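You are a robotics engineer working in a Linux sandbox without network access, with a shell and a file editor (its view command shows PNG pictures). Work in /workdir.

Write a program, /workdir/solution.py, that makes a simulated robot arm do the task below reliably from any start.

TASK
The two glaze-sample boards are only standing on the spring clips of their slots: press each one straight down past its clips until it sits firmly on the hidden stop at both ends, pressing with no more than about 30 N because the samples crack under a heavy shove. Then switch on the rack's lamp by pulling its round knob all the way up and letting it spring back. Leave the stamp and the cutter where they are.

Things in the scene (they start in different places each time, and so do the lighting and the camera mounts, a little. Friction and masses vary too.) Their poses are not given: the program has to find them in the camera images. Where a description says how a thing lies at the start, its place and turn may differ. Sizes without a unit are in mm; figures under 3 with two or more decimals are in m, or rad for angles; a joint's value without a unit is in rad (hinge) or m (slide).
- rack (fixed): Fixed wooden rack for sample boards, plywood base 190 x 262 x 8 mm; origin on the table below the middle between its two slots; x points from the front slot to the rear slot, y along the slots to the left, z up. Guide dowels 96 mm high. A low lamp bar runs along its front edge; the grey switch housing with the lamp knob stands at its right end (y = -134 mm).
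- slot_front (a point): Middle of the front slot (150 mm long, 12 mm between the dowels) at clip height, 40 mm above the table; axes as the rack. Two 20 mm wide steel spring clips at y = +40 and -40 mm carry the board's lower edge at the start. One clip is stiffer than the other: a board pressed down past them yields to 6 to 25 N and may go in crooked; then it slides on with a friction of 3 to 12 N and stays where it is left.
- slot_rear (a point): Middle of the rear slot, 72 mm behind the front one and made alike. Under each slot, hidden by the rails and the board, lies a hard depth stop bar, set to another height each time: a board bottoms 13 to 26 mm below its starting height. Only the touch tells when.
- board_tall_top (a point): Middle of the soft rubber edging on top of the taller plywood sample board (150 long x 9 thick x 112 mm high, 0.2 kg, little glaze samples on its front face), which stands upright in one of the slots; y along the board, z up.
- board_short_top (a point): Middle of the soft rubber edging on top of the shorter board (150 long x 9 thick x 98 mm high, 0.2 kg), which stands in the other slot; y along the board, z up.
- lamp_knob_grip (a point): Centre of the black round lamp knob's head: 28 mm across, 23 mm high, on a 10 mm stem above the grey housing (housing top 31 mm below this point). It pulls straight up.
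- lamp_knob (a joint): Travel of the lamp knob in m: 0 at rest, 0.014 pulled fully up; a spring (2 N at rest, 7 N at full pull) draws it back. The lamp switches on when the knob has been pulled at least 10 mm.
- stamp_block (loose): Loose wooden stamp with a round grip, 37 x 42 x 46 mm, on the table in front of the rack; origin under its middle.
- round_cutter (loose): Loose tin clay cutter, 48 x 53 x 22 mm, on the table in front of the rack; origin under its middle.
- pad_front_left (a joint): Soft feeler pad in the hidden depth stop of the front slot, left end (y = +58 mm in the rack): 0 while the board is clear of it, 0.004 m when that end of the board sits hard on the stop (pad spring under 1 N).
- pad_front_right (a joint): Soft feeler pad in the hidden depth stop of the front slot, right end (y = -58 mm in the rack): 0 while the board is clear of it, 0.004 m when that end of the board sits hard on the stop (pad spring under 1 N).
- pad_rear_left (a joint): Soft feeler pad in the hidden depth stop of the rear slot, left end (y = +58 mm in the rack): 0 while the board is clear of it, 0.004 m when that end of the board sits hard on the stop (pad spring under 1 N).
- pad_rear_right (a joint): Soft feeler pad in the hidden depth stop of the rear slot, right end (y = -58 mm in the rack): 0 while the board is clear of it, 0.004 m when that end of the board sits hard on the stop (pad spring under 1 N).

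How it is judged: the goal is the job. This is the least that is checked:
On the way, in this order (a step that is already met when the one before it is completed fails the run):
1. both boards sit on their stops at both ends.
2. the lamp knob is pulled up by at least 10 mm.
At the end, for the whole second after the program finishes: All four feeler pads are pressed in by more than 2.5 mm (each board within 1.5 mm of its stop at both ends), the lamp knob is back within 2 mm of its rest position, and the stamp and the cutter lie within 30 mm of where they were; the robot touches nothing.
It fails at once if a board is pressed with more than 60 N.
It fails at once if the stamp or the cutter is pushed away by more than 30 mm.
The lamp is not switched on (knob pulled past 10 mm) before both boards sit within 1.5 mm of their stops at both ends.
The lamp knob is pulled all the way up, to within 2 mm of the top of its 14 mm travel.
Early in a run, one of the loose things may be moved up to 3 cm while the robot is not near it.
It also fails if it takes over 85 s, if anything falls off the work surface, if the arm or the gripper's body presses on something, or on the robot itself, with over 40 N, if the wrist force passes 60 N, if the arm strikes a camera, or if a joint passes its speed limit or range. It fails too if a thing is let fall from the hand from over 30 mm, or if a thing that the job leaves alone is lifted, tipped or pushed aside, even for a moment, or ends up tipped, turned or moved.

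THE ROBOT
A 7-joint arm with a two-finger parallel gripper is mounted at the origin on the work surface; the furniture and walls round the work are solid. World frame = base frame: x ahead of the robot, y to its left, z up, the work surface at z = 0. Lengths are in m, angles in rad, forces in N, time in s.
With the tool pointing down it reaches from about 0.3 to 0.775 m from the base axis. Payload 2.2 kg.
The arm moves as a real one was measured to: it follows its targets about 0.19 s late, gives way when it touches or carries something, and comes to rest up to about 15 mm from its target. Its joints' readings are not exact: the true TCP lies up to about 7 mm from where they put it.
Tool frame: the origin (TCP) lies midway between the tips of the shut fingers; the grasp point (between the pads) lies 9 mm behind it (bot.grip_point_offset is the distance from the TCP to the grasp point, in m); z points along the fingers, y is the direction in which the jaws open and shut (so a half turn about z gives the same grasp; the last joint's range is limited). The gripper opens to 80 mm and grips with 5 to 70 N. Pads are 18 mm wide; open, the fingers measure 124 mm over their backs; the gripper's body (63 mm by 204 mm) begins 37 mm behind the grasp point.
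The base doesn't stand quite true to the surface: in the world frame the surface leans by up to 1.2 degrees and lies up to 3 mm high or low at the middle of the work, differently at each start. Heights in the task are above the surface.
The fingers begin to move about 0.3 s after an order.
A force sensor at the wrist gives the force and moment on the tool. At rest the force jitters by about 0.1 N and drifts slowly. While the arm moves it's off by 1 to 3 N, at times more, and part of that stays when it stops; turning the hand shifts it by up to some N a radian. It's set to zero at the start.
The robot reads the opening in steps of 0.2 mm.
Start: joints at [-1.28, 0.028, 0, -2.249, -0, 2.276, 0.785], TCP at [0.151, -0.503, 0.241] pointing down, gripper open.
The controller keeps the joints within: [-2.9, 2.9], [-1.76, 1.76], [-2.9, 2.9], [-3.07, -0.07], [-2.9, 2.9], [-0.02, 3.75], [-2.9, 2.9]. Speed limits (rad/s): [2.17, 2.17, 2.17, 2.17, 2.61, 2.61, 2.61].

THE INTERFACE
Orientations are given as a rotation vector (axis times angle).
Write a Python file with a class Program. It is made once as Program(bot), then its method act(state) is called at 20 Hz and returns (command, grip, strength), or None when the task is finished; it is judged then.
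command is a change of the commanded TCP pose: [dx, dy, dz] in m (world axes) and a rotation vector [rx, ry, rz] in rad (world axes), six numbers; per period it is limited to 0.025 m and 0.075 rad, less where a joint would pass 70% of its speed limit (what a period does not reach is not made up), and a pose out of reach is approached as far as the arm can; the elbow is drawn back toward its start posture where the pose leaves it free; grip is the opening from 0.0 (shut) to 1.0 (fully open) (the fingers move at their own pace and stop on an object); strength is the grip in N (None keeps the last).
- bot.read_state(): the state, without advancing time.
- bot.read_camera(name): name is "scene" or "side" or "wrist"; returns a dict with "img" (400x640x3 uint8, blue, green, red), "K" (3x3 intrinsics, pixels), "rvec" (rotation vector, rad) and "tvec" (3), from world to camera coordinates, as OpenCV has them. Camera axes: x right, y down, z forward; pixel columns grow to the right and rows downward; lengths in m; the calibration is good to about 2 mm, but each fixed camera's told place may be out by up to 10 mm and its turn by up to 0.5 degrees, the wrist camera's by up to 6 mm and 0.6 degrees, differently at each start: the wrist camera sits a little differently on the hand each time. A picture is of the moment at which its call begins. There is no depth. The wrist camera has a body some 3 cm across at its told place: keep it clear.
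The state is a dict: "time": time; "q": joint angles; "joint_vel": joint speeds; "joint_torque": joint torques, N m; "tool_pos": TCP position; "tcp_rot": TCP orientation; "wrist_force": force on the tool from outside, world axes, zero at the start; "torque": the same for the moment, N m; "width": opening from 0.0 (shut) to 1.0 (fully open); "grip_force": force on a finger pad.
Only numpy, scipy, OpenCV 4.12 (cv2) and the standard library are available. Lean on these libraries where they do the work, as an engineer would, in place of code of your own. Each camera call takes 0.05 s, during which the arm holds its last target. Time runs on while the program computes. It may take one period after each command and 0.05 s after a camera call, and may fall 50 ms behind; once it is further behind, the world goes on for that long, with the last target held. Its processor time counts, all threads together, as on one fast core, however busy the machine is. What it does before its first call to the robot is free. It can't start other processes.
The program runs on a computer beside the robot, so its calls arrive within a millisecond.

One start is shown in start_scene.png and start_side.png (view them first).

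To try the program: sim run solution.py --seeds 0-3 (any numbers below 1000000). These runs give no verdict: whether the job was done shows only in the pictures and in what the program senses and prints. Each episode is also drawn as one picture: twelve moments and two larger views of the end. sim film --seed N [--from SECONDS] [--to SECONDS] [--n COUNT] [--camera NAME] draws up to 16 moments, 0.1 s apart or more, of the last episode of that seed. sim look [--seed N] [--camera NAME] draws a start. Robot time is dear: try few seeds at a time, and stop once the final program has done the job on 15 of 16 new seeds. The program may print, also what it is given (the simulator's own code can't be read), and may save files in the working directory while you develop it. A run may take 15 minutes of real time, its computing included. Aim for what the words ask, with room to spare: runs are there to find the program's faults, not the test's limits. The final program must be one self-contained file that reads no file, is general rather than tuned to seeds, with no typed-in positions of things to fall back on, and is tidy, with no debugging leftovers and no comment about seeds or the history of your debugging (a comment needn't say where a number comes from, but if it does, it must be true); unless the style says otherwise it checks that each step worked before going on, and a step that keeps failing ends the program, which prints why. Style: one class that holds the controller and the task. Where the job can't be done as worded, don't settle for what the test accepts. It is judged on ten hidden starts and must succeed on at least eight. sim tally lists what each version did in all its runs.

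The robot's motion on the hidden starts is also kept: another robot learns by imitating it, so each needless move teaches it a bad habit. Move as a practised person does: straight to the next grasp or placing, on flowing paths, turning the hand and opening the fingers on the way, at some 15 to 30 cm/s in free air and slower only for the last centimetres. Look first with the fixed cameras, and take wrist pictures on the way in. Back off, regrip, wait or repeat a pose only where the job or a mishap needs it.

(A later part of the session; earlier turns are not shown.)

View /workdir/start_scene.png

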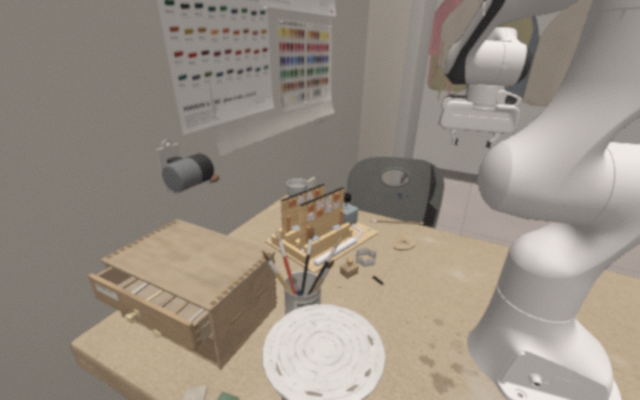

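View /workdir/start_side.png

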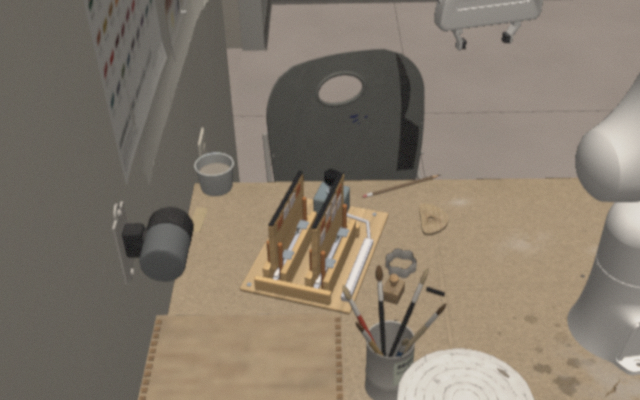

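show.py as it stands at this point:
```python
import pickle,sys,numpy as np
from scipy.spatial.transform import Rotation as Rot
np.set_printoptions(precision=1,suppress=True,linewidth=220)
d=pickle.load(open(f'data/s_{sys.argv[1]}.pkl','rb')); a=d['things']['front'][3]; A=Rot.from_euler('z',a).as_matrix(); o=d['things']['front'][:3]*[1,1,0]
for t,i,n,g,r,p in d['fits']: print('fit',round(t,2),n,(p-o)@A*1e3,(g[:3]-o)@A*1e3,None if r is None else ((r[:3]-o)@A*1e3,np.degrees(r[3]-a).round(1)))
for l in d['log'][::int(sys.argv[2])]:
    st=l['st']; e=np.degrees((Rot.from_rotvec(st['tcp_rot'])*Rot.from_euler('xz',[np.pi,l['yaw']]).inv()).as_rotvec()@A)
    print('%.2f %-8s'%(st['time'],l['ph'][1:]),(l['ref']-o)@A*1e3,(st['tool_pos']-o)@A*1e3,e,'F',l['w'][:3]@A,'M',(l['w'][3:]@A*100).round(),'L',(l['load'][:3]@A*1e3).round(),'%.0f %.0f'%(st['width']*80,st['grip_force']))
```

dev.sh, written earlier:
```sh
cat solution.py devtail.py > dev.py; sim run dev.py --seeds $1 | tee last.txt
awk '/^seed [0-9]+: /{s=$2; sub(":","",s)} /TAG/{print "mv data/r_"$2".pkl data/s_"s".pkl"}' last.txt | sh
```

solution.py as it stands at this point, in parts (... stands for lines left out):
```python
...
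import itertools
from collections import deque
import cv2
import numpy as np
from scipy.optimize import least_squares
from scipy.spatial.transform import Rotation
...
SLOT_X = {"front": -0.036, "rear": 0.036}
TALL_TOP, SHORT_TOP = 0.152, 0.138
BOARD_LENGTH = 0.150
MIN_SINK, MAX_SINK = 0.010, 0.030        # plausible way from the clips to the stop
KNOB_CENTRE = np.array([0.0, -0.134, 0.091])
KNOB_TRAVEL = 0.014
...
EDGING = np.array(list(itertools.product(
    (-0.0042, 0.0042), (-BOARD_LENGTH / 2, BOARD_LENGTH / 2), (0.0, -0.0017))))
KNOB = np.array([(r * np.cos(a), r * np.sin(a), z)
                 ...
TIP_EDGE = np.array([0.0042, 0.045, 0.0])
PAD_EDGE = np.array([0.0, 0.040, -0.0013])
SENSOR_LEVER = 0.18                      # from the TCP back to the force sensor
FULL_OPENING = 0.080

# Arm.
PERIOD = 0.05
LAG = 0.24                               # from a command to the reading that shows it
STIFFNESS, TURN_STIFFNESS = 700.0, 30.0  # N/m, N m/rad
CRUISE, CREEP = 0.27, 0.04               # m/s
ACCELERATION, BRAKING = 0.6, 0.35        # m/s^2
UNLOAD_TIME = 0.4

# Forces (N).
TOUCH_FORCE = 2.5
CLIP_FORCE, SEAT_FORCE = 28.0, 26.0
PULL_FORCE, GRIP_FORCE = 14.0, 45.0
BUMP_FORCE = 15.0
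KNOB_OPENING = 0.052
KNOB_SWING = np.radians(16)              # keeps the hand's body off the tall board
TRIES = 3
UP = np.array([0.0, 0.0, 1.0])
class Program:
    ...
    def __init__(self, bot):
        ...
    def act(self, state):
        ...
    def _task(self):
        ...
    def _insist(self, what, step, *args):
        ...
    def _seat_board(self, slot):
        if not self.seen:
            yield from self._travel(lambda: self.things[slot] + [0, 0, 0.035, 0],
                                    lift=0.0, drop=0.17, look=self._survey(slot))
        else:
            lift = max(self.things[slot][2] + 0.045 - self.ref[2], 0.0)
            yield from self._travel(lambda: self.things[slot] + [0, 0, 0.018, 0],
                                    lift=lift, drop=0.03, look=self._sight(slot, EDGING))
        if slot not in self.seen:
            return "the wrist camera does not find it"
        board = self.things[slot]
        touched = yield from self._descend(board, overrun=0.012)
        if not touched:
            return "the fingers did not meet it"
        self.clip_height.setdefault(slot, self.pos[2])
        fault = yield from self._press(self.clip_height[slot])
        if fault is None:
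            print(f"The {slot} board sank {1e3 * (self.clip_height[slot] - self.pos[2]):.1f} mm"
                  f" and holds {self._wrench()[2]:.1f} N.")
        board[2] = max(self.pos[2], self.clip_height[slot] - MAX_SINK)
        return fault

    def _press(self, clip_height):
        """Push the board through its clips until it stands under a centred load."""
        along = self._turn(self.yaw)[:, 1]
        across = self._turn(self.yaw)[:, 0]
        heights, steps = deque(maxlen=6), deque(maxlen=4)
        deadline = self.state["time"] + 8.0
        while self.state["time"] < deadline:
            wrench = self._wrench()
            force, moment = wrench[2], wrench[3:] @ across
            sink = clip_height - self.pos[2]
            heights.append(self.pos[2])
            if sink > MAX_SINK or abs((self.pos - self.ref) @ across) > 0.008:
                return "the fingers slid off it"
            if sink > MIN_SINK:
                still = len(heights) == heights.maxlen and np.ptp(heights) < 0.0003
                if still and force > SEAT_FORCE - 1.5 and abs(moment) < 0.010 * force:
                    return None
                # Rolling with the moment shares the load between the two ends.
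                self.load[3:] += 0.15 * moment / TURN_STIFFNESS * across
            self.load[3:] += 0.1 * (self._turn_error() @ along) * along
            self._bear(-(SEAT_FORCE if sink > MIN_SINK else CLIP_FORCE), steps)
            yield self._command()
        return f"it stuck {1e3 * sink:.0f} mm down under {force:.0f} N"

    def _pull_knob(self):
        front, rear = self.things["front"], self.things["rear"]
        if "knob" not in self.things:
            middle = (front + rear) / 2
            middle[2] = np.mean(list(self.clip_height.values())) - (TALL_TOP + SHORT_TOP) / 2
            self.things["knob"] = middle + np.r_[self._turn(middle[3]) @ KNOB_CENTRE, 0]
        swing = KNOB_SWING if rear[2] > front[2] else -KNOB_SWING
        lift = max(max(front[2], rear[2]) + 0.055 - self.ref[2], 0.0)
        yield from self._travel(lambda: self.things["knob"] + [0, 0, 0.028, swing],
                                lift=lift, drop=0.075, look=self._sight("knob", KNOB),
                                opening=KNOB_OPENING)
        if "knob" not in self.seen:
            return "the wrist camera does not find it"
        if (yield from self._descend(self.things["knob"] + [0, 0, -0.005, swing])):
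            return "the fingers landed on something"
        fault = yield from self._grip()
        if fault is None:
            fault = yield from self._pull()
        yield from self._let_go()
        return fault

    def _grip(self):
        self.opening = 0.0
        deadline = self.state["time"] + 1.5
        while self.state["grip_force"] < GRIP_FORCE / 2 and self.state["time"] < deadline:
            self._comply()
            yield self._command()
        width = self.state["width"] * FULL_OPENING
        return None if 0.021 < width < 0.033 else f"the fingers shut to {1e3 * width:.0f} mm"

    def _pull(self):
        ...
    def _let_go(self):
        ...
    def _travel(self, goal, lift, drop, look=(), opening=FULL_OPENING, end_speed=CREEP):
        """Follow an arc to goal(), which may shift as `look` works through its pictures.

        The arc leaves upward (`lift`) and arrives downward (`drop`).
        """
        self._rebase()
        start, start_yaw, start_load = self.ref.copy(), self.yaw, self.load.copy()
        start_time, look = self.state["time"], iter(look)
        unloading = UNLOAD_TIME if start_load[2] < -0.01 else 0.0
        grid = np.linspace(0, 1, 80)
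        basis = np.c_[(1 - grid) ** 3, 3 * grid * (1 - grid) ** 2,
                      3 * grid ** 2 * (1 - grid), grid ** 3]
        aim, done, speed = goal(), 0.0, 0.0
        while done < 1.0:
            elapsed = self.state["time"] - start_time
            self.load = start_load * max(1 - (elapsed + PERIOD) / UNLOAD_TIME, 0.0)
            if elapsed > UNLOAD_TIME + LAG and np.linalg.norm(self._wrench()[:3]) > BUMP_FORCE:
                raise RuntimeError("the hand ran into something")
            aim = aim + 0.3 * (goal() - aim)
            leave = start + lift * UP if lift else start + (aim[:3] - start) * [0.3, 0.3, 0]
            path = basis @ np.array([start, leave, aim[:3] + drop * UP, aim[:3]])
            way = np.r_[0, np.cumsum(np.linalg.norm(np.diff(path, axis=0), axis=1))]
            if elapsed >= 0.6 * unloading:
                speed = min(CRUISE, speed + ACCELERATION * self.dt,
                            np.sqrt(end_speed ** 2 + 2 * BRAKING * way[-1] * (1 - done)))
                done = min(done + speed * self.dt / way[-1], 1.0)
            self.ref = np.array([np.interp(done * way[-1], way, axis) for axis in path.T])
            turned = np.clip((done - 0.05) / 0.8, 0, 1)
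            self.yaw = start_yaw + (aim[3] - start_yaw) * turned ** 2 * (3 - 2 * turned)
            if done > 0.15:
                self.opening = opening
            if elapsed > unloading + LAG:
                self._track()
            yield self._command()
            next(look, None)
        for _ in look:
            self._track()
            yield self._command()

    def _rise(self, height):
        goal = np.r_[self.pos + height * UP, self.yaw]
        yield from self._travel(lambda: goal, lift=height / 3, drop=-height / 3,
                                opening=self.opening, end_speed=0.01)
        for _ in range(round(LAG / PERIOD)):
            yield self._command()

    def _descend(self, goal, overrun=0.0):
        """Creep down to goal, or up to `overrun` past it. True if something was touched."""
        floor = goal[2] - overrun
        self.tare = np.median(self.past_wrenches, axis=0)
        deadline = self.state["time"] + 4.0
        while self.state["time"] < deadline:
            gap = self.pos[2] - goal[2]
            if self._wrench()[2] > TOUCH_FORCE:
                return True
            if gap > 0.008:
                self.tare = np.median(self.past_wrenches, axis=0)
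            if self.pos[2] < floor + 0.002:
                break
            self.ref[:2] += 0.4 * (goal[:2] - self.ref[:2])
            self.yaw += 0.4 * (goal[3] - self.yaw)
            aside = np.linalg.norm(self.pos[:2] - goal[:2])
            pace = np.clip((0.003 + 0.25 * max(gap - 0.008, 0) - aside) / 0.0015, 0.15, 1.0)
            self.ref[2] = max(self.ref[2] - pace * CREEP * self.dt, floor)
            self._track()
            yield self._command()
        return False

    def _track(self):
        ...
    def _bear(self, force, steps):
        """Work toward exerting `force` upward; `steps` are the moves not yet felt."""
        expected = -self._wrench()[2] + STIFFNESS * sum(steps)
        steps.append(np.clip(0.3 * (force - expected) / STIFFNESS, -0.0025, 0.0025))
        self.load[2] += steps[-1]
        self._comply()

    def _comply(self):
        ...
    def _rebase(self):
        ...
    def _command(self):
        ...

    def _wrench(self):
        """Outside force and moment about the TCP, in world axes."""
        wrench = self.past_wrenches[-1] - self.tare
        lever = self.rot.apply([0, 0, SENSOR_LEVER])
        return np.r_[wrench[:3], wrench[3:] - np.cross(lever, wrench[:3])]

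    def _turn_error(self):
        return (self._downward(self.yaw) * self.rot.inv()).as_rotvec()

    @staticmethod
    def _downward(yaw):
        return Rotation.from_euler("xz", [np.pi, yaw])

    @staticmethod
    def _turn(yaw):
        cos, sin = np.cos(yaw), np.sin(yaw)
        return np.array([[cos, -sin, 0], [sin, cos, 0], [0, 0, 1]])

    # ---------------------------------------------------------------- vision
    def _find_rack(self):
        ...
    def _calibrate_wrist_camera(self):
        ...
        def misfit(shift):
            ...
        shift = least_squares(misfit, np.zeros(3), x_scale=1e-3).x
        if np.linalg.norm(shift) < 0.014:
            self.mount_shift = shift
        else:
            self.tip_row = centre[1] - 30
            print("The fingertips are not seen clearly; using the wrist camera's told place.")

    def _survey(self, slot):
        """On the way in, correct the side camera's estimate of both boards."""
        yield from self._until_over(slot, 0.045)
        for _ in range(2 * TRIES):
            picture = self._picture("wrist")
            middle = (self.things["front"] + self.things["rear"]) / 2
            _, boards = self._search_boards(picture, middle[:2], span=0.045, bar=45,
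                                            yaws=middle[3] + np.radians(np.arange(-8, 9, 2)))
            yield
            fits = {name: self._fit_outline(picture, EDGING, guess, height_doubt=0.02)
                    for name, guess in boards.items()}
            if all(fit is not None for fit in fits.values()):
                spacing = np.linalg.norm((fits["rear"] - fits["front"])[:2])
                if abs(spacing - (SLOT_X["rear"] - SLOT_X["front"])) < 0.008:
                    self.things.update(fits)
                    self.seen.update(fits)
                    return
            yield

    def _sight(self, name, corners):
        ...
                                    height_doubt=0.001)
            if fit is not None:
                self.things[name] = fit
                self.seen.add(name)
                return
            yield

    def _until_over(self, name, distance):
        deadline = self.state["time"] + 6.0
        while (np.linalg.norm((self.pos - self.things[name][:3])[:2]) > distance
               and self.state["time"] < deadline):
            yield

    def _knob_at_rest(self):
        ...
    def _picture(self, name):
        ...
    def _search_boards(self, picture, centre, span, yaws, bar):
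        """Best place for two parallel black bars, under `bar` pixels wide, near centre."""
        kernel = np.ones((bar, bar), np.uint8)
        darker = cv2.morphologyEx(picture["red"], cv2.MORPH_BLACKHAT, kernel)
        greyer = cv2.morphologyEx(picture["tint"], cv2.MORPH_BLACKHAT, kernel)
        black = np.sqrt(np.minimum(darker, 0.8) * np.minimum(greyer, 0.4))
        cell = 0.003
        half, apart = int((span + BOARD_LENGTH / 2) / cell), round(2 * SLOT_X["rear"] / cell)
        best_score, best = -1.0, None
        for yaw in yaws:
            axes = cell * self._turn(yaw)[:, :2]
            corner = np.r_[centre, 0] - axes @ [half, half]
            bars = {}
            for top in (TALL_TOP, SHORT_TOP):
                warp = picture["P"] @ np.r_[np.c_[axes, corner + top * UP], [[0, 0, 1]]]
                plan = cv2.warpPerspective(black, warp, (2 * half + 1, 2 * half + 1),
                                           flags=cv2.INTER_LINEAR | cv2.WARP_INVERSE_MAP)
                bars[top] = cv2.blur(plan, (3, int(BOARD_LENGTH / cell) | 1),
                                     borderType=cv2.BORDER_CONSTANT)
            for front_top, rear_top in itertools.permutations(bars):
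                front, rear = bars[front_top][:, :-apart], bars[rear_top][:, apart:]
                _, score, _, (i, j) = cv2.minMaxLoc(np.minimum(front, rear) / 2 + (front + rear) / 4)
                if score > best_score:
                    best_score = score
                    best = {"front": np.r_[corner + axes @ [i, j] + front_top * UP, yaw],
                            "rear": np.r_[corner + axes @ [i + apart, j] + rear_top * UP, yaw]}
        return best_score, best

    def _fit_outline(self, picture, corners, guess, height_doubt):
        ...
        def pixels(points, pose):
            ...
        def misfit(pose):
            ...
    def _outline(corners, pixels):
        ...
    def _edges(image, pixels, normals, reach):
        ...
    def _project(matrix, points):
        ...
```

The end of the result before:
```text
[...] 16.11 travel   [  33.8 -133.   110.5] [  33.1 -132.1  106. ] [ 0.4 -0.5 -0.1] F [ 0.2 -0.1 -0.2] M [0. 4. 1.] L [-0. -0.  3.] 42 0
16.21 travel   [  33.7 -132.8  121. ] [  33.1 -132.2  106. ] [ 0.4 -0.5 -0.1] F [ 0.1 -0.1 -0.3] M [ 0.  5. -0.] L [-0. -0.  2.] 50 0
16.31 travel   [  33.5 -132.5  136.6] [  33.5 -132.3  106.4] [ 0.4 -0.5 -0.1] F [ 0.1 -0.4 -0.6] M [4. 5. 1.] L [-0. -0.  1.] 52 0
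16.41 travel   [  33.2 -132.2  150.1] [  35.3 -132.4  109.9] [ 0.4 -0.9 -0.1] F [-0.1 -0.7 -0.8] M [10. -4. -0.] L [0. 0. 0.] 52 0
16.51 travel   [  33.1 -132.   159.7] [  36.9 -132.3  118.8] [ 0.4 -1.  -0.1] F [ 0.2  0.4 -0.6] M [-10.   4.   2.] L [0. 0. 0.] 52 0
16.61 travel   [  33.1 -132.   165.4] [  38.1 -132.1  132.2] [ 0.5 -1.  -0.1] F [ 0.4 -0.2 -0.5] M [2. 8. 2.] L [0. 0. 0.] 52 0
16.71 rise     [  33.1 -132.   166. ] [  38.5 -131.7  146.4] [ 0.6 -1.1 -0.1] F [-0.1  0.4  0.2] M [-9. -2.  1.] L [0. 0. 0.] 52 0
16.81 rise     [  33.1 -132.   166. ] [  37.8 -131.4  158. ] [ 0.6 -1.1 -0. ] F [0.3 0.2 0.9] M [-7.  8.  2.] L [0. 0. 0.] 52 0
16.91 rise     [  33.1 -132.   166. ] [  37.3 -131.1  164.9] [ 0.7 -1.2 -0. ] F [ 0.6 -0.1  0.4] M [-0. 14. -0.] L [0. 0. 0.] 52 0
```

```bash
cd /workdir; cat > ed.py <<'E'
s=open('solution.py').read()
def rep(a,b):
    global s
    assert s.count(a)==1,a
    s=s.replace(a,b)
def between(a,b,new):
    global s
    i=s.index(a);j=s.index(b,i); s=s[:i]+new+s[j:]
between("    def _survey(","    def _until_over(",'''    def _survey(self):
        """On the way in, locate the front board closely, and the rear one from it."""
        yield from self._until_over("front", 0.045)
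        for _ in range(2 * TRIES):
            picture = self._picture("wrist")
            middle = (self.things["front"] + self.things["rear"]) / 2
            _, boards = self._search_boards(picture, middle[:2], span=0.036, bar=45,
                                            yaws=middle[3] + np.radians(np.arange(-8, 9, 2)))
            found = self._refine(picture, "front", boards["front"])
            yield
            if found:
                break
        else:
            return
        yield from self._until_over("front", 0.010)
        picture = self._picture("wrist")
        self._refine(picture, "front", self.things["front"])
        yield
        # The rear board counts as the tall one unless it is seen to be the short one.
        front, step = self.things["front"], TALL_TOP - SHORT_TOP
        rear = front + np.r_[self._turn(front[3])[:, 0] * (SLOT_X["rear"] - SLOT_X["front"]), 0]
        fit = self._fit_outline(picture, EDGING, rear - [0, 0, step, 0], height_doubt=0.02)
        rear[2] += -step if fit is not None and fit[2] < front[2] else step
        self.things["rear"] = rear
        self.seen.add("rear")

    def _sight(self, name):
        """On the way in, refine the pose of one thing."""
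        yield from self._until_over(name, 0.030)
        for _ in range(TRIES):
            if self._refine(self._picture("wrist"), name, self.things[name]):
                return
            yield

    def _refine(self, picture, name, guess):
        corners, height_doubt = (KNOB, 0.001) if name == "knob" else (EDGING, 0.02)
        fit = self._fit_outline(picture, corners, guess, height_doubt)
        if fit is not None:
            self.things[name] = fit
            self.seen.add(name)
        return fit is not None

''')
rep("self.things[slot] + [0, 0, 0.035, 0],\n                                    lift=0.0, drop=0.17, look=self._survey(slot))","self.things[slot] + [0, 0, 0.030, 0],\n                                    lift=0.0, drop=0.19, look=self._survey())")
rep("lift = max(self.things[slot][2] + 0.045","lift = max(self.things[slot][2] + 0.040")
rep("self._sight(slot, EDGING)","self._sight(slot)")
rep('self._sight("knob", KNOB)','self._sight("knob")')
rep('''        best_score, best = -1.0, None
''','''        near = np.zeros((2 * half + 1, 2 * half + 1 - apart), np.uint8)
        margin = half - int(span / cell)
        near[margin:-margin, margin - apart // 2:apart // 2 - margin] = 1
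        best_score, best = -1.0, None
''')
rep('''                _, score, _, (i, j) = cv2.minMaxLoc(np.minimum(front, rear) / 2 + (front + rear) / 4)
''','''                both = np.minimum(front, rear) / 2 + (front + rear) / 4
                _, score, _, (i, j) = cv2.minMaxLoc(both, near)
''')
rep("        along = self._turn(self.yaw)[:, 1]\n","")
rep("            self.load[3:] += 0.1 * (self._turn_error() @ along) * along\n","")
between("    def _turn_error","    @staticmethod","")
rep("700.0, 30.0  #","700.0, 60.0  #")
rep("CRUISE, CREEP","SPLAY = 0.25                             # the hand slides outward by this share of a push\nCRUISE, CREEP")
rep("        self.load[2] += steps[-1]\n","        outward = np.r_[self.pos[:2] / np.linalg.norm(self.pos[:2]), 0]\n        self.load[:3] += steps[-1] * (UP + SPLAY * outward)\n")
rep("        aim, done, speed = goal(), 0.0, 0.0\n","        aim, done, speed = goal(), 0.0, 0.0\n        drop *= min(np.linalg.norm((aim[:3] - start)[:2]) / 0.05, 1.0)\n")
rep("drop=-height / 3,\n                                opening","drop=0.0,\n                                opening")
rep("def _descend(self, goal, overrun=0.0):","def _descend(self, goal, overrun=0.0, shut=False):")
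rep('''True if something was touched."""''','''True if something was touched.

        With `shut`, the fingers are ordered shut so that they meet just after arrival.
        """''')
rep('''            if self.pos[2] < floor + 0.002:''','''            if shut and gap < 0.011:
                self.opening = 0.0
            if self.pos[2] < floor + 0.002:''')
rep('''[0, 0, -0.005, swing])):
            return "the fingers landed on something"
        fault = yield from self._grip()
''','''[0, 0, -0.005, swing], shut=True)):
            fault = "the fingers landed on something"
        else:
            fault = yield from self._grip()
''')
rep('''        self.opening = 0.0
        deadline = self.state["time"] + 1.5''','''        deadline = self.state["time"] + 1.5''')
open('solution.py','w').write(s)
E
python3 ed.py; sh dev.sh 1-3; python3 show.py 1 2 | grep -v travel
```

```text
seed 1: ran (17.3 s)
  peaks (forces smoothed over 0.04 s; joint_speed as a share of its limit): {'wrist_N': 25.06, 'joint_speed': 0.27}
  printed:
    The front board sank 17.1 mm and holds 24.8 N.
    The rear board sank 18.0 mm and holds 25.8 N.
    The knob rose 14.5 mm and holds 12.3 N.
    Done: both boards are seated and the lamp knob was pulled and let go.
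    TAG 18292549117
seed 2: ran (15.85 s)
  peaks (forces smoothed over 0.04 s; joint_speed as a share of its limit): {'wrist_N': 25.96, 'joint_speed': 0.44}
  printed:
    The front board sank 22.4 mm and holds 25.3 N.
    The rear board sank 19.2 mm and holds 25.6 N.
    The knob rose 14.6 mm and holds 13.3 N.
    Done: both boards are seated and the lamp knob was pulled and let go.
    TAG 18288848783
seed 3: ran (16.22 s, 0.07 s of it while the program computed)
  peaks (forces smoothed over 0.04 s; joint_speed as a share of its limit): {'wrist_N': 25.24, 'joint_speed': 0.33}
  printed:
    The front board sank 21.0 mm and holds 24.9 N.
    The rear board sank 22.0 mm and holds 24.6 N.
    The knob rose 14.6 mm and holds 12.0 N.
    Done: both boards are seated and the lamp knob was pulled and let go.
    TAG 18288316656
seed 1 drawn, picture: /workdir/pics/film_32_1.png
seed 2 drawn, picture: /workdir/pics/film_32_2.png
seed 3 drawn, picture: /workdir/pics/film_32_3.png
3 run
fit 2.15 8 [-34.5 -31.9 265.2] [ -6.8   7.7 138. ] None
fit 2.25 8 [-25.2 -16.2 250.2] [ -0.9   0.4 152. ] (array([ -0.3,  -0.9, 156.7]), np.float64(0.1))
fit 2.6 8 [-10.3  -0.9 197.8] [ -0.3  -0.9 156.7] (array([  0. ,   0. , 157.7]), np.float64(0.0))
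fit 2.7 8 [ -8.    0.2 185.9] [ 72.    0.  143.7] (array([ 72.5,  -1.8, 143.3]), np.float64(0.6))
fit 6.55 8 [ 43.4  -2.1 177.1] [ 72.    0.  143.7] (array([ 71.9,  -1.8, 143.2]), np.float64(0.2))
fit 11.2 80 [  53.1 -111.8  167.8] [  36.2 -134.9   96.3] (array([  36.4, -136.6,   98.9]), np.float64(0.1))
fit 15.8 80 [  40.6 -134.7  168.4] [  36.4 -136.6   98.9] (array([  35.7, -136.8,   98.6]), np.float64(0.1))
2.75 descend  [ -0.3  -0.2 185. ] [ -7.    0.4 182.4] [0.7 0.7 0.4] F [ 0.  -0.5  0. ] M [8. 1. 0.] L [0. 0. 0.] 80 0
2.85 descend  [ -0.1  -0.1 182. ] [ -4.6   0.3 179.6] [0.7 0.7 0.4] F [ 0.1  0.  -0.1] M [-1.  2.  1.] L [0. 0. 0.] 80 0
2.95 descend  [ -0.  -0. 178.] [ -2.1   0.  180.2] [0.6 0.5 0.2] F [-0.3 -0.2  0.3] M [ 4. -5.  1.] L [0. 0. 0.] 80 0
3.05 descend  [ -0.  -0. 174.] [ -0.1   0.  181.1] [0.3 0.2 0.1] F [ 0.4 -0.   0.1] M [ 1.  6. -1.] L [0. 0. 0.] 80 0
3.15 descend  [ -0.  -0. 170.] [  1.    0.2 180.4] [0.1 0.  0. ] F [0.2 0.5 0.3] M [-6.  4.  2.] L [0. 0. 0.] 80 0
3.25 descend  [ -0.  -0. 166.] [  1.7   0.4 178.2] [ 0.  -0.1 -0. ] F [ 0.2  0.3 -0.3] M [-7.  4. -0.] L [0. 0. 0.] 80 0
3.35 descend  [ -0.  -0. 162.] [  2.4   0.4 174.7] [-0.  -0.1 -0. ] F [-0.5 -0.6  0. ] M [10. -9.  1.] L [0. 0. 0.] 80 0
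3.45 descend  [ -0.   -0.  158.2] [  2.9   0.2 170.3] [-0.  -0.1 -0. ] F [-0.   0.1  0.4] M [-2. -1. -1.] L [0. 0. 0.] 80 0
3.55 descend  [ -0.   -0.  157.2] [  3.3  -0.1 165.5] [ 0.  -0.  -0.1] F [ 0.1  0.2 -0.5] M [-4.  2.  0.] L [0. 0. 0.] 80 0
3.65 descend  [ -0.   -0.  156.6] [  3.5  -0.3 160.9] [ 0.   0.  -0.1] F [ 0.3 -0.1 -0.9] M [1. 6. 0.] L [0. 0. 0.] 80 0
3.75 press    [ -0.   -0.  156.3] [  3.5  -0.5 157.7] [ 0.1  0.1 -0.1] F [ 0.6 -0.3  4.4] M [-36.  18.  -1.] L [-1.  0. -2.] 80 3
3.85 press    [ -0.   -0.  156.3] [  4.   -0.6 157.6] [-0.  -0.1 -0. ] F [0.1 0.1 1.8] M [-16.   4.   1.] L [-3.  0. -8.] 80 1
3.95 press    [ -0.   -0.  156.3] [  4.4  -0.7 157.3] [-0.1 -0.3 -0. ] F [-0.1 -0.2  4.9] M [-24.   0.   1.] L [ -5.   1. -12.] 80 3
4.05 press    [ -0.   -0.  156.3] [  4.6  -1.2 156.6] [-0.2 -0.6 -0. ] F [ 0.1 -0.7  6.3] M [-31.   8.   1.] L [ -7.   1. -18.] 80 3
4.15 press    [ -0.   -0.  156.3] [  4.6  -1.2 155.5] [-0.3 -0.9 -0. ] F [ 0.7 -0.2  8. ] M [ 8. 17.  1.] L [ -9.   1. -22.] 80 4
4.25 press    [ -0.   -0.  156.3] [  2.   -0.9 151.9] [-0.3 -0.9  0. ] F [ 0.7 -0.9  3.3] M [11. 12.  2.] L [-11.   1. -27.] 80 1
4.35 press    [ -0.   -0.  156.3] [  0.8  -0.5 146.1] [-0.3 -1.2  0. ] F [ 4.  -0.5  4.4] M [-2. -4.  3.] L [-10.   1. -32.] 80 2
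4.45 press    [ -0.   -0.  156.3] [  1.3  -0.3 141.2] [-0.2 -1.5  0. ] F [ 0.5  2.3 19.1] M [-65.  15.  -3.] L [-10.   1. -35.] 80 11
4.55 press    [ -0.   -0.  156.3] [  2.    0.1 141.1] [-0.4 -1.7  0.1] F [ 0.9  0.4 12. ] M [-49.  16.   4.] L [-11.   2. -40.] 80 6
4.65 press    [ -0.   -0.  156.3] [  2.1   0.4 140.9] [-0.6 -1.8  0.1] F [ 0.9  0.3 13.7] M [-35.  18.   1.] L [-13.   2. -45.] 80 7
4.75 press    [ -0.   -0.  156.3] [  2.7   0.7 140.8] [-0.8 -2.1  0.1] F [ 0.6  0.3 17. ] M [-8. 19.  8.] L [-14.   2. -48.] 80 8
4.85 press    [ -0.   -0.  156.3] [  3.4   0.7 140.6] [-0.9 -2.4  0.1] F [-1.6  0.4 22.6] M [30. 29. 11.] L [-15.   2. -48.] 80 11
4.95 press    [ -0.   -0.  156.3] [  3.7   0.7 140.6] [-0.9 -2.6  0.1] F [-1.8  0.1 23.2] M [59. 25. 10.] L [-16.   2. -49.] 80 12
5.05 press    [ -0.   -0.  156.3] [  3.8   0.8 140.6] [-1.  -2.7  0.2] F [-1.5  0.5 23.4] M [74. 28.  4.] L [-18.   2. -51.] 80 12
5.15 press    [ -0.   -0.  156.3] [  3.7   0.8 140.6] [-1.  -2.8  0.2] F [-0.8  0.8 24.3] M [88. 27.  2.] L [-19.   2. -51.] 80 12
5.25 press    [ -0.   -0.  156.3] [  3.6   0.8 140.6] [-1.  -3.1  0.2] F [-0.3  1.1 24.1] M [91. 19. -0.] L [-21.   2. -51.] 80 12
5.35 press    [ -0.   -0.  156.3] [  3.6   0.8 140.6] [-1.  -3.3  0.2] F [ 0.3  0.7 24.4] M [94. 19.  2.] L [-21.   2. -52.] 80 12
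5.45 press    [ -0.   -0.  156.3] [  3.5   0.8 140.6] [-1.  -3.4  0.1] F [ 0.6  0.4 24.7] M [77. 20. 27.] L [-22.   2. -53.] 80 12
5.55 press    [ -0.   -0.  156.3] [  3.4   0.8 140.6] [-0.9 -3.6  0.1] F [ 0.9  0.4 24.9] M [48. 20. 31.] L [-22.   2. -53.] 80 12
6.70 descend  [ 72.   -1.3 161.1] [ 62.8  -1.6 176.4] [-1.2 -1.9  0. ] F [-0.2 -0.9  0.1] M [ 17. -11.   0.] L [0. 0. 0.] 80 0
6.80 descend  [ 72.   -1.6 157.1] [ 68.8  -1.7 168.6] [-1.1 -1.6 -0. ] F [-0.1  0.6 -2. ] M [-10.  -2.   1.] L [0. 0. 0.] 80 0
6.90 descend  [ 71.9  -1.7 153.1] [ 71.   -2.3 159.9] [-1.  -1.  -0.1] F [0. 0. 0.] M [-1.  3. -0.] L [0. 0. 0.] 80 0
7.00 descend  [ 71.9  -1.8 149.1] [ 72.2  -2.9 153.2] [-0.8 -0.5 -0.2] F [ 0.1 -0.4  0.4] M [6. 1. 0.] L [0. 0. 0.] 80 0
7.10 descend  [ 71.9  -1.8 145.3] [ 73.1  -3.  148.6] [-0.7 -0.2 -0.4] F [-0.2 -0.2  0.6] M [ 2. -5. -1.] L [0. 0. 0.] 80 0
7.20 descend  [ 71.9  -1.8 142.1] [ 73.5  -2.7 145.6] [-0.5 -0.  -0.6] F [-0.2 -0.2  0.4] M [ 2. -4. -0.] L [0. 0. 0.] 80 0
7.30 descend  [ 71.9  -1.8 138.7] [ 73.5  -2.2 143.6] [-0.3  0.2 -0.6] F [ 0.1 -0.7  0.4] M [11.  1. -1.] L [0. 0. 0.] 80 0
7.40 press    [ 71.9  -1.8 138.7] [ 73.7  -2.2 143. ] [-0.3  0.2 -0.5] F [ 0.3 -0.4  2. ] M [ 2.  2. -1.] L [-2. -0. -5.] 80 0
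7.50 press    [ 71.9  -1.8 138.7] [ 73.7  -2.2 142.9] [-0.2  0.2 -0.4] F [-0.  -0.3  4.3] M [-13.  -1.   0.] L [ -3.  -0. -10.] 80 2
7.60 press    [ 71.9  -1.8 138.7] [ 73.7  -2.3 142.7] [-0.2  0.2 -0.3] F [ 0.1 -0.2  6.4] M [-24.  -0.  -1.] L [ -5.  -0. -15.] 80 3
7.70 press    [ 71.9  -1.8 138.7] [ 73.6  -2.4 142.5] [-0.2  0.2 -0.3] F [ 0.3 -0.3  8.6] M [-31.   3.   2.] L [ -6.  -0. -20.] 80 4
7.80 press    [ 71.9  -1.8 138.7] [ 73.8  -2.5 142.3] [-0.3  0.2 -0.3] F [ 0.1 -0.7  9.9] M [-38.   1.   0.] L [ -8.  -0. -25.] 80 4
7.90 press    [ 71.9  -1.8 138.7] [ 73.7  -2.9 140.2] [-0.3  0.2 -0.3] F [ 0.2 -0.6  8.4] M [-1.  5.  3.] L [ -9.   0. -30.] 80 3
8.00 press    [ 71.9  -1.8 138.7] [ 71.5  -2.7 133.3] [-0.1  0.4 -0.3] F [ 0.  -0.3  4.3] M [-6. -8.  2.] L [-11.   0. -35.] 80 1
8.10 press    [ 71.9  -1.8 138.7] [ 72.5  -2.  125.7] [-0.1  0.  -0.2] F [ 1.7  0.1 15.1] M [-62.  -3.  -0.] L [-11.   0. -39.] 80 7
8.20 press    [ 71.9  -1.8 138.7] [ 73.3  -1.5 125.8] [-0.2 -0.2 -0.1] F [-0.1  0.4 13.6] M [-61.   9.  -3.] L [-12.   0. -44.] 80 6
8.30 press    [ 71.9  -1.8 138.7] [ 73.3  -1.5 125.6] [-0.2 -0.2 -0.1] F [-1.6  0.5 17.8] M [-76.   9.  -8.] L [-14.   1. -47.] 80 8
8.40 press    [ 71.9  -1.8 138.7] [ 73.7  -1.5 125.4] [-0.3 -0.4 -0.1] F [-1.6  0.4 20.6] M [-85.  19.  -8.] L [-15.   1. -48.] 80 10
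8.50 press    [ 71.9  -1.8 138.7] [ 74.1  -1.5 125.3] [-0.4 -0.6 -0. ] F [-1.7  0.3 21.6] M [-92.  19.  -9.] L [-17.   1. -50.] 80 10
8.60 press    [ 71.9  -1.8 138.7] [ 74.1  -1.5 125.2] [-0.5 -0.8 -0. ] F [-1.7  0.4 22.1] M [-97.  12.  -8.] L [-18.   1. -52.] 80 11
8.70 press    [ 71.9  -1.8 138.7] [ 74.   -1.4 125.1] [-0.6 -1.   0. ] F [-1.   0.2 22.9] M [-76.  14. -20.] L [-19.   1. -52.] 80 11
8.80 press    [ 71.9  -1.8 138.7] [ 74.   -1.3 125. ] [-0.7 -1.2  0.1] F [-0.4  0.1 23.2] M [-49.  12. -27.] L [-20.   1. -53.] 80 11
8.90 press    [ 71.9  -1.8 138.7] [ 73.9  -1.2 125. ] [-0.8 -1.4  0.1] F [-0.1 -0.2 23.7] M [-16.  11. -24.] L [-21.   1. -54.] 80 12
9.00 press    [ 71.9  -1.8 138.7] [ 73.9  -1.2 125. ] [-0.9 -1.6  0.1] F [ 0.1 -0.2 24.2] M [ 10.  14. -23.] L [-21.   1. -55.] 80 12
9.10 press    [ 71.9  -1.8 138.7] [ 73.8  -1.2 125. ] [-0.9 -1.7  0.1] F [ 0.4 -0.2 24.4] M [ 24.  13. -23.] L [-22.   0. -55.] 80 12
9.20 press    [ 71.9  -1.8 138.7] [ 73.8  -1.2 125. ] [-0.9 -1.8  0.1] F [ 0.6 -0.  24.8] M [ 29.  13. -24.] L [-22.   0. -56.] 80 12
9.30 press    [ 71.9  -1.8 138.7] [ 73.7  -1.1 124.9] [-0.9 -1.9  0.1] F [ 0.6  0.1 25.1] M [ 32.  14. -22.] L [-22.   0. -56.] 80 12
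9.40 press    [ 71.9  -1.8 138.7] [ 73.7  -1.1 124.9] [-0.9 -1.9  0.1] F [ 0.6  0.1 25. ] M [ 32.  13. -20.] L [-23.  -0. -57.] 80 12
9.50 press    [ 71.9  -1.8 138.7] [ 73.7  -1.1 124.9] [-0.9 -2.   0.1] F [ 0.6  0.2 25.3] M [ 33.  15. -21.] L [-23.  -0. -57.] 80 12
9.60 press    [ 71.9  -1.8 138.7] [ 73.7  -1.1 124.9] [-0.9 -2.   0.1] F [ 0.6  0.2 25.6] M [ 33.  15. -20.] L [-23.  -0. -57.] 80 12
9.70 press    [ 71.9  -1.8 138.7] [ 73.6  -1.1 124.9] [-0.9 -2.   0.1] F [ 0.7  0.2 25.5] M [ 34.  14. -21.] L [-23.  -0. -57.] 80 12
9.80 press    [ 71.9  -1.8 138.7] [ 73.6  -1.1 124.9] [-0.9 -2.   0.1] F [ 0.6  0.2 25.7] M [ 37.  12. -19.] L [-23.  -0. -57.] 80 12
9.90 press    [ 71.9  -1.8 138.7] [ 73.6  -1.1 124.9] [-0.9 -2.   0.1] F [ 0.7  0.1 25.7] M [ 36.  11. -16.] L [-23.  -0. -57.] 80 12
10.00 press    [ 71.9  -1.8 138.7] [ 73.6  -1.1 124.9] [-0.9 -2.   0. ] F [ 0.7  0.1 25.7] M [ 27.  13. -10.] L [-23.  -0. -57.] 80 12
11.45 descend  [  36.4 -136.3  124.2] [  38.4 -134.1  146.9] [0.  1.4 0.2] F [ 0.4 -0.   0. ] M [4. 3. 1.] L [0. 0. 0.] 52 0
11.55 descend  [  36.4 -136.5  120.2] [  37.6 -134.5  136. ] [-0.   1.4  0.1] F [-0.1  0.3  0.3] M [ 2. -3.  0.] L [0. 0. 0.] 52 0
11.65 descend  [  36.4 -136.5  116.2] [  37.3 -134.7  126.8] [-0.1  1.3 -0. ] F [ 0.1  0.  -0.1] M [ 4.  0. -0.] L [0. 0. 0.] 52 0
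11.75 descend  [  36.4 -136.6  112.2] [  37.5 -134.9  120.2] [-0.1  1.1 -0.1] F [0.3 0.  0.1] M [-2.  5. -0.] L [0. 0. 0.] 52 0
11.85 descend  [  36.4 -136.6  108.2] [  37.6 -135.2  115.6] [-0.2  0.8 -0.2] F [-0.3 -0.1  0.6] M [ 1. -5.  0.] L [0. 0. 0.] 52 0
11.95 descend  [  36.4 -136.6  104.2] [  37.5 -135.6  112. ] [-0.2  0.6 -0.3] F [ 0.2 -0.   0. ] M [-0.  4.  0.] L [0. 0. 0.] 52 0
12.05 descend  [  36.4 -136.6  100.2] [  37.2 -136.   109. ] [-0.2  0.3 -0.4] F [ 0.1  0.1 -0.3] M [ 0.  2. -0.] L [0. 0. 0.] 52 0
12.15 descend  [  36.4 -136.6   96.2] [  36.8 -136.3  105.9] [-0.2  0.2 -0.3] F [-0.3  0.1  0. ] M [-2. -5. -0.] L [0. 0. 0.] 52 0
12.25 descend  [  36.4 -136.6   93.9] [  36.4 -136.6  102.6] [-0.1  0.  -0.3] F [-0.2 -0.   0.2] M [ 1. -3.  1.] L [0. 0. 0.] 52 0
12.35 descend  [  36.4 -136.6   93.9] [  36.1 -136.8   99. ] [-0.1 -0.  -0.2] F [ 0.3 -0.4 -0.2] M [6. 5. 0.] L [0. 0. 0.] 52 0
12.45 grip     [  36.4 -136.6   93.9] [  35.9 -136.7   95.6] [-0.  -0.  -0.1] F [ 0.  -0.3  0.1] M [ 5. -0.  1.] L [ 0. -0.  0.] 52 0
12.55 grip     [  36.4 -136.6   93.9] [  35.7 -136.6   93.7] [ 0.  -0.  -0.1] F [ 0.1 -0.2  0.2] M [4. 2. 1.] L [ 0. -0.  0.] 50 0
12.65 grip     [  36.4 -136.6   93.9] [  35.7 -136.4   93.2] [ 0.1 -0.  -0.1] F [-0.1 -0.1  0.2] M [ 1. -2.  0.] L [ 0. -0.  0.] 41 0
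12.75 grip     [  36.4 -136.6   93.9] [  35.8 -136.3   93.2] [ 0.1 -0.  -0.1] F [-0.2 -0.4  0.3] M [ 6. -3. -0.] L [ 0. -0.  0.] 31 0
12.85 pull     [  36.4 -136.6   93.9] [  36.  -135.9   93.2] [ 0.2 -0.1 -0.1] F [-0.4  3.1  1.4] M [19.  3. -0.] L [1. 0. 5.] 27 45
12.95 pull     [  36.4 -136.6   93.9] [  36.  -135.8   93.2] [ 0.2 -0.1 -0.1] F [-1.2  0.3  1.9] M [-10.  10.   3.] L [ 2.  0. 10.] 27 45
13.05 pull     [  36.4 -136.6   93.9] [  36.1 -135.8   93.3] [ 0.2 -0.1 -0.1] F [-1.2 -0.2 -0.5] M [-14.   9.   2.] L [ 3. -1. 15.] 27 45
13.15 pull     [  36.4 -136.6   93.9] [  36.1 -135.9   93.4] [ 0.2 -0.1 -0.1] F [-1.4  0.  -2.5] M [-15.   8.   2.] L [ 4. -1. 19.] 27 45
13.25 pull     [  36.4 -136.6   93.9] [  36.3 -135.9   94. ] [ 0.3 -0.2 -0.1] F [-4.3  1.3 -2.5] M [-17.  25.   3.] L [ 3. -1. 24.] 27 45
13.35 pull     [  36.4 -136.6   93.9] [  36.3 -136.    95.4] [ 0.3 -0.2 -0.1] F [-3.7  1.  -3.4] M [-15.  25.   4.] L [ 3. -1. 28.] 27 45
13.45 pull     [  36.4 -136.6   93.9] [  36.4 -136.    97.9] [ 0.3 -0.2 -0.2] F [-3.8  0.5 -4.1] M [-8. 19.  4.] L [ 2. -1. 31.] 27 45
13.55 pull     [  36.4 -136.6   93.9] [  36.4 -136.   101. ] [ 0.4 -0.2 -0.2] F [-3.4  1.  -5.1] M [-21.  17.   4.] L [ 1. -1. 35.] 27 45
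13.65 pull     [  36.4 -136.6   93.9] [  36.4 -136.   103.9] [ 0.4 -0.2 -0.2] F [-2.7  0.8 -6.5] M [-22.  20.   5.] L [ 0. -1. 37.] 27 45
13.75 pull     [  36.4 -136.6   93.9] [  36.4 -136.   106.2] [ 0.5 -0.2 -0.2] F [-2.3  0.7 -6.9] M [-24.  22.   6.] L [ 0. -1. 40.] 27 45
13.85 pull     [  36.4 -136.6   93.9] [  36.3 -136.   107.7] [ 0.5 -0.1 -0.2] F [  0.6  -0.  -15.7] M [-36.   0.   6.] L [-1. -1. 39.] 27 45
13.95 pull     [  36.4 -136.6   93.9] [  36.3 -136.   107.7] [ 0.5 -0.1 -0.2] F [  1.1  -0.3 -12. ] M [-33.  -1.   6.] L [ 0. -1. 40.] 27 45
14.05 pull     [  36.4 -136.6   93.9] [  36.3 -136.   107.7] [ 0.6 -0.2 -0.2] F [  1.2  -0.2 -11.9] M [-35.   0.   7.] L [ 1. -2. 42.] 27 45
14.15 pull     [  36.4 -136.6   93.9] [  36.3 -136.   107.7] [ 0.6 -0.2 -0.2] F [  1.2  -0.3 -11.9] M [-37.   3.   8.] L [ 2. -2. 42.] 27 45
14.25 pull     [  36.4 -136.6   93.9] [  36.3 -136.   107.6] [ 0.6 -0.2 -0.2] F [  1.   -0.2 -11.6] M [-37.   3.   8.] L [ 2. -2. 43.] 27 45
14.35 pull     [  36.4 -136.6   93.9] [  36.3 -136.   107.7] [ 0.6 -0.2 -0.3] F [  0.8  -0.2 -11.8] M [-36.   2.   7.] L [ 3. -3. 44.] 27 45
14.45 let_go   [  36.4 -136.6  107.7] [  36.3 -136.   107.7] [ 0.6 -0.2 -0.3] F [  0.2  -0.1 -12.3] M [-36.  -1.   9.] L [ 3. -2. 24.] 27 45
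14.55 let_go   [  36.4 -136.6  107.7] [  36.3 -136.1  107.7] [ 0.7 -0.2 -0.3] F [  0.   -0.  -12.4] M [-38.   4.   8.] L [ 2. -1. 16.] 27 45
14.65 let_go   [  36.4 -136.6  107.7] [  36.3 -136.   107.6] [ 0.7 -0.2 -0.3] F [-0.2 -0.3 -9.4] M [-37.   7.  10.] L [ 1. -1. 10.] 27 45
14.75 let_go   [  36.4 -136.6  107.7] [  36.2 -136.   107.4] [ 0.7 -0.2 -0.3] F [ 0.5 -0.6 -7.5] M [-40.   8.  11.] L [ 1. -1.  6.] 27 45
14.85 let_go   [  36.4 -136.6  107.7] [  36.6 -135.4  107.6] [ 0.7 -0.2 -0.2] F [-0.1 -0.   0.2] M [2. 0. 1.] L [ 0. -0.  4.] 33 0
15.55 rise     [  36.9 -135.3  167.9] [  42.  -135.4  149.3] [ 0.7 -1.5 -0.1] F [-0.4 -0.3  0.2] M [ 2. -4.  1.] L [0. 0. 0.] 52 0
15.65 rise     [  36.9 -135.3  167.9] [  41.2 -135.   160.6] [ 0.7 -1.5 -0.1] F [-0.5 -0.3  0.2] M [ 4. -4.  2.] L [0. 0. 0.] 52 0
15.75 rise     [  36.9 -135.3  167.9] [  40.7 -134.7  167.1] [ 0.7 -1.5  0. ] F [-0.3  0.2 -0. ] M [-7. -0.  1.] L [0. 0. 0.] 52 0
```

View /workdir/pics/film_32_1.png

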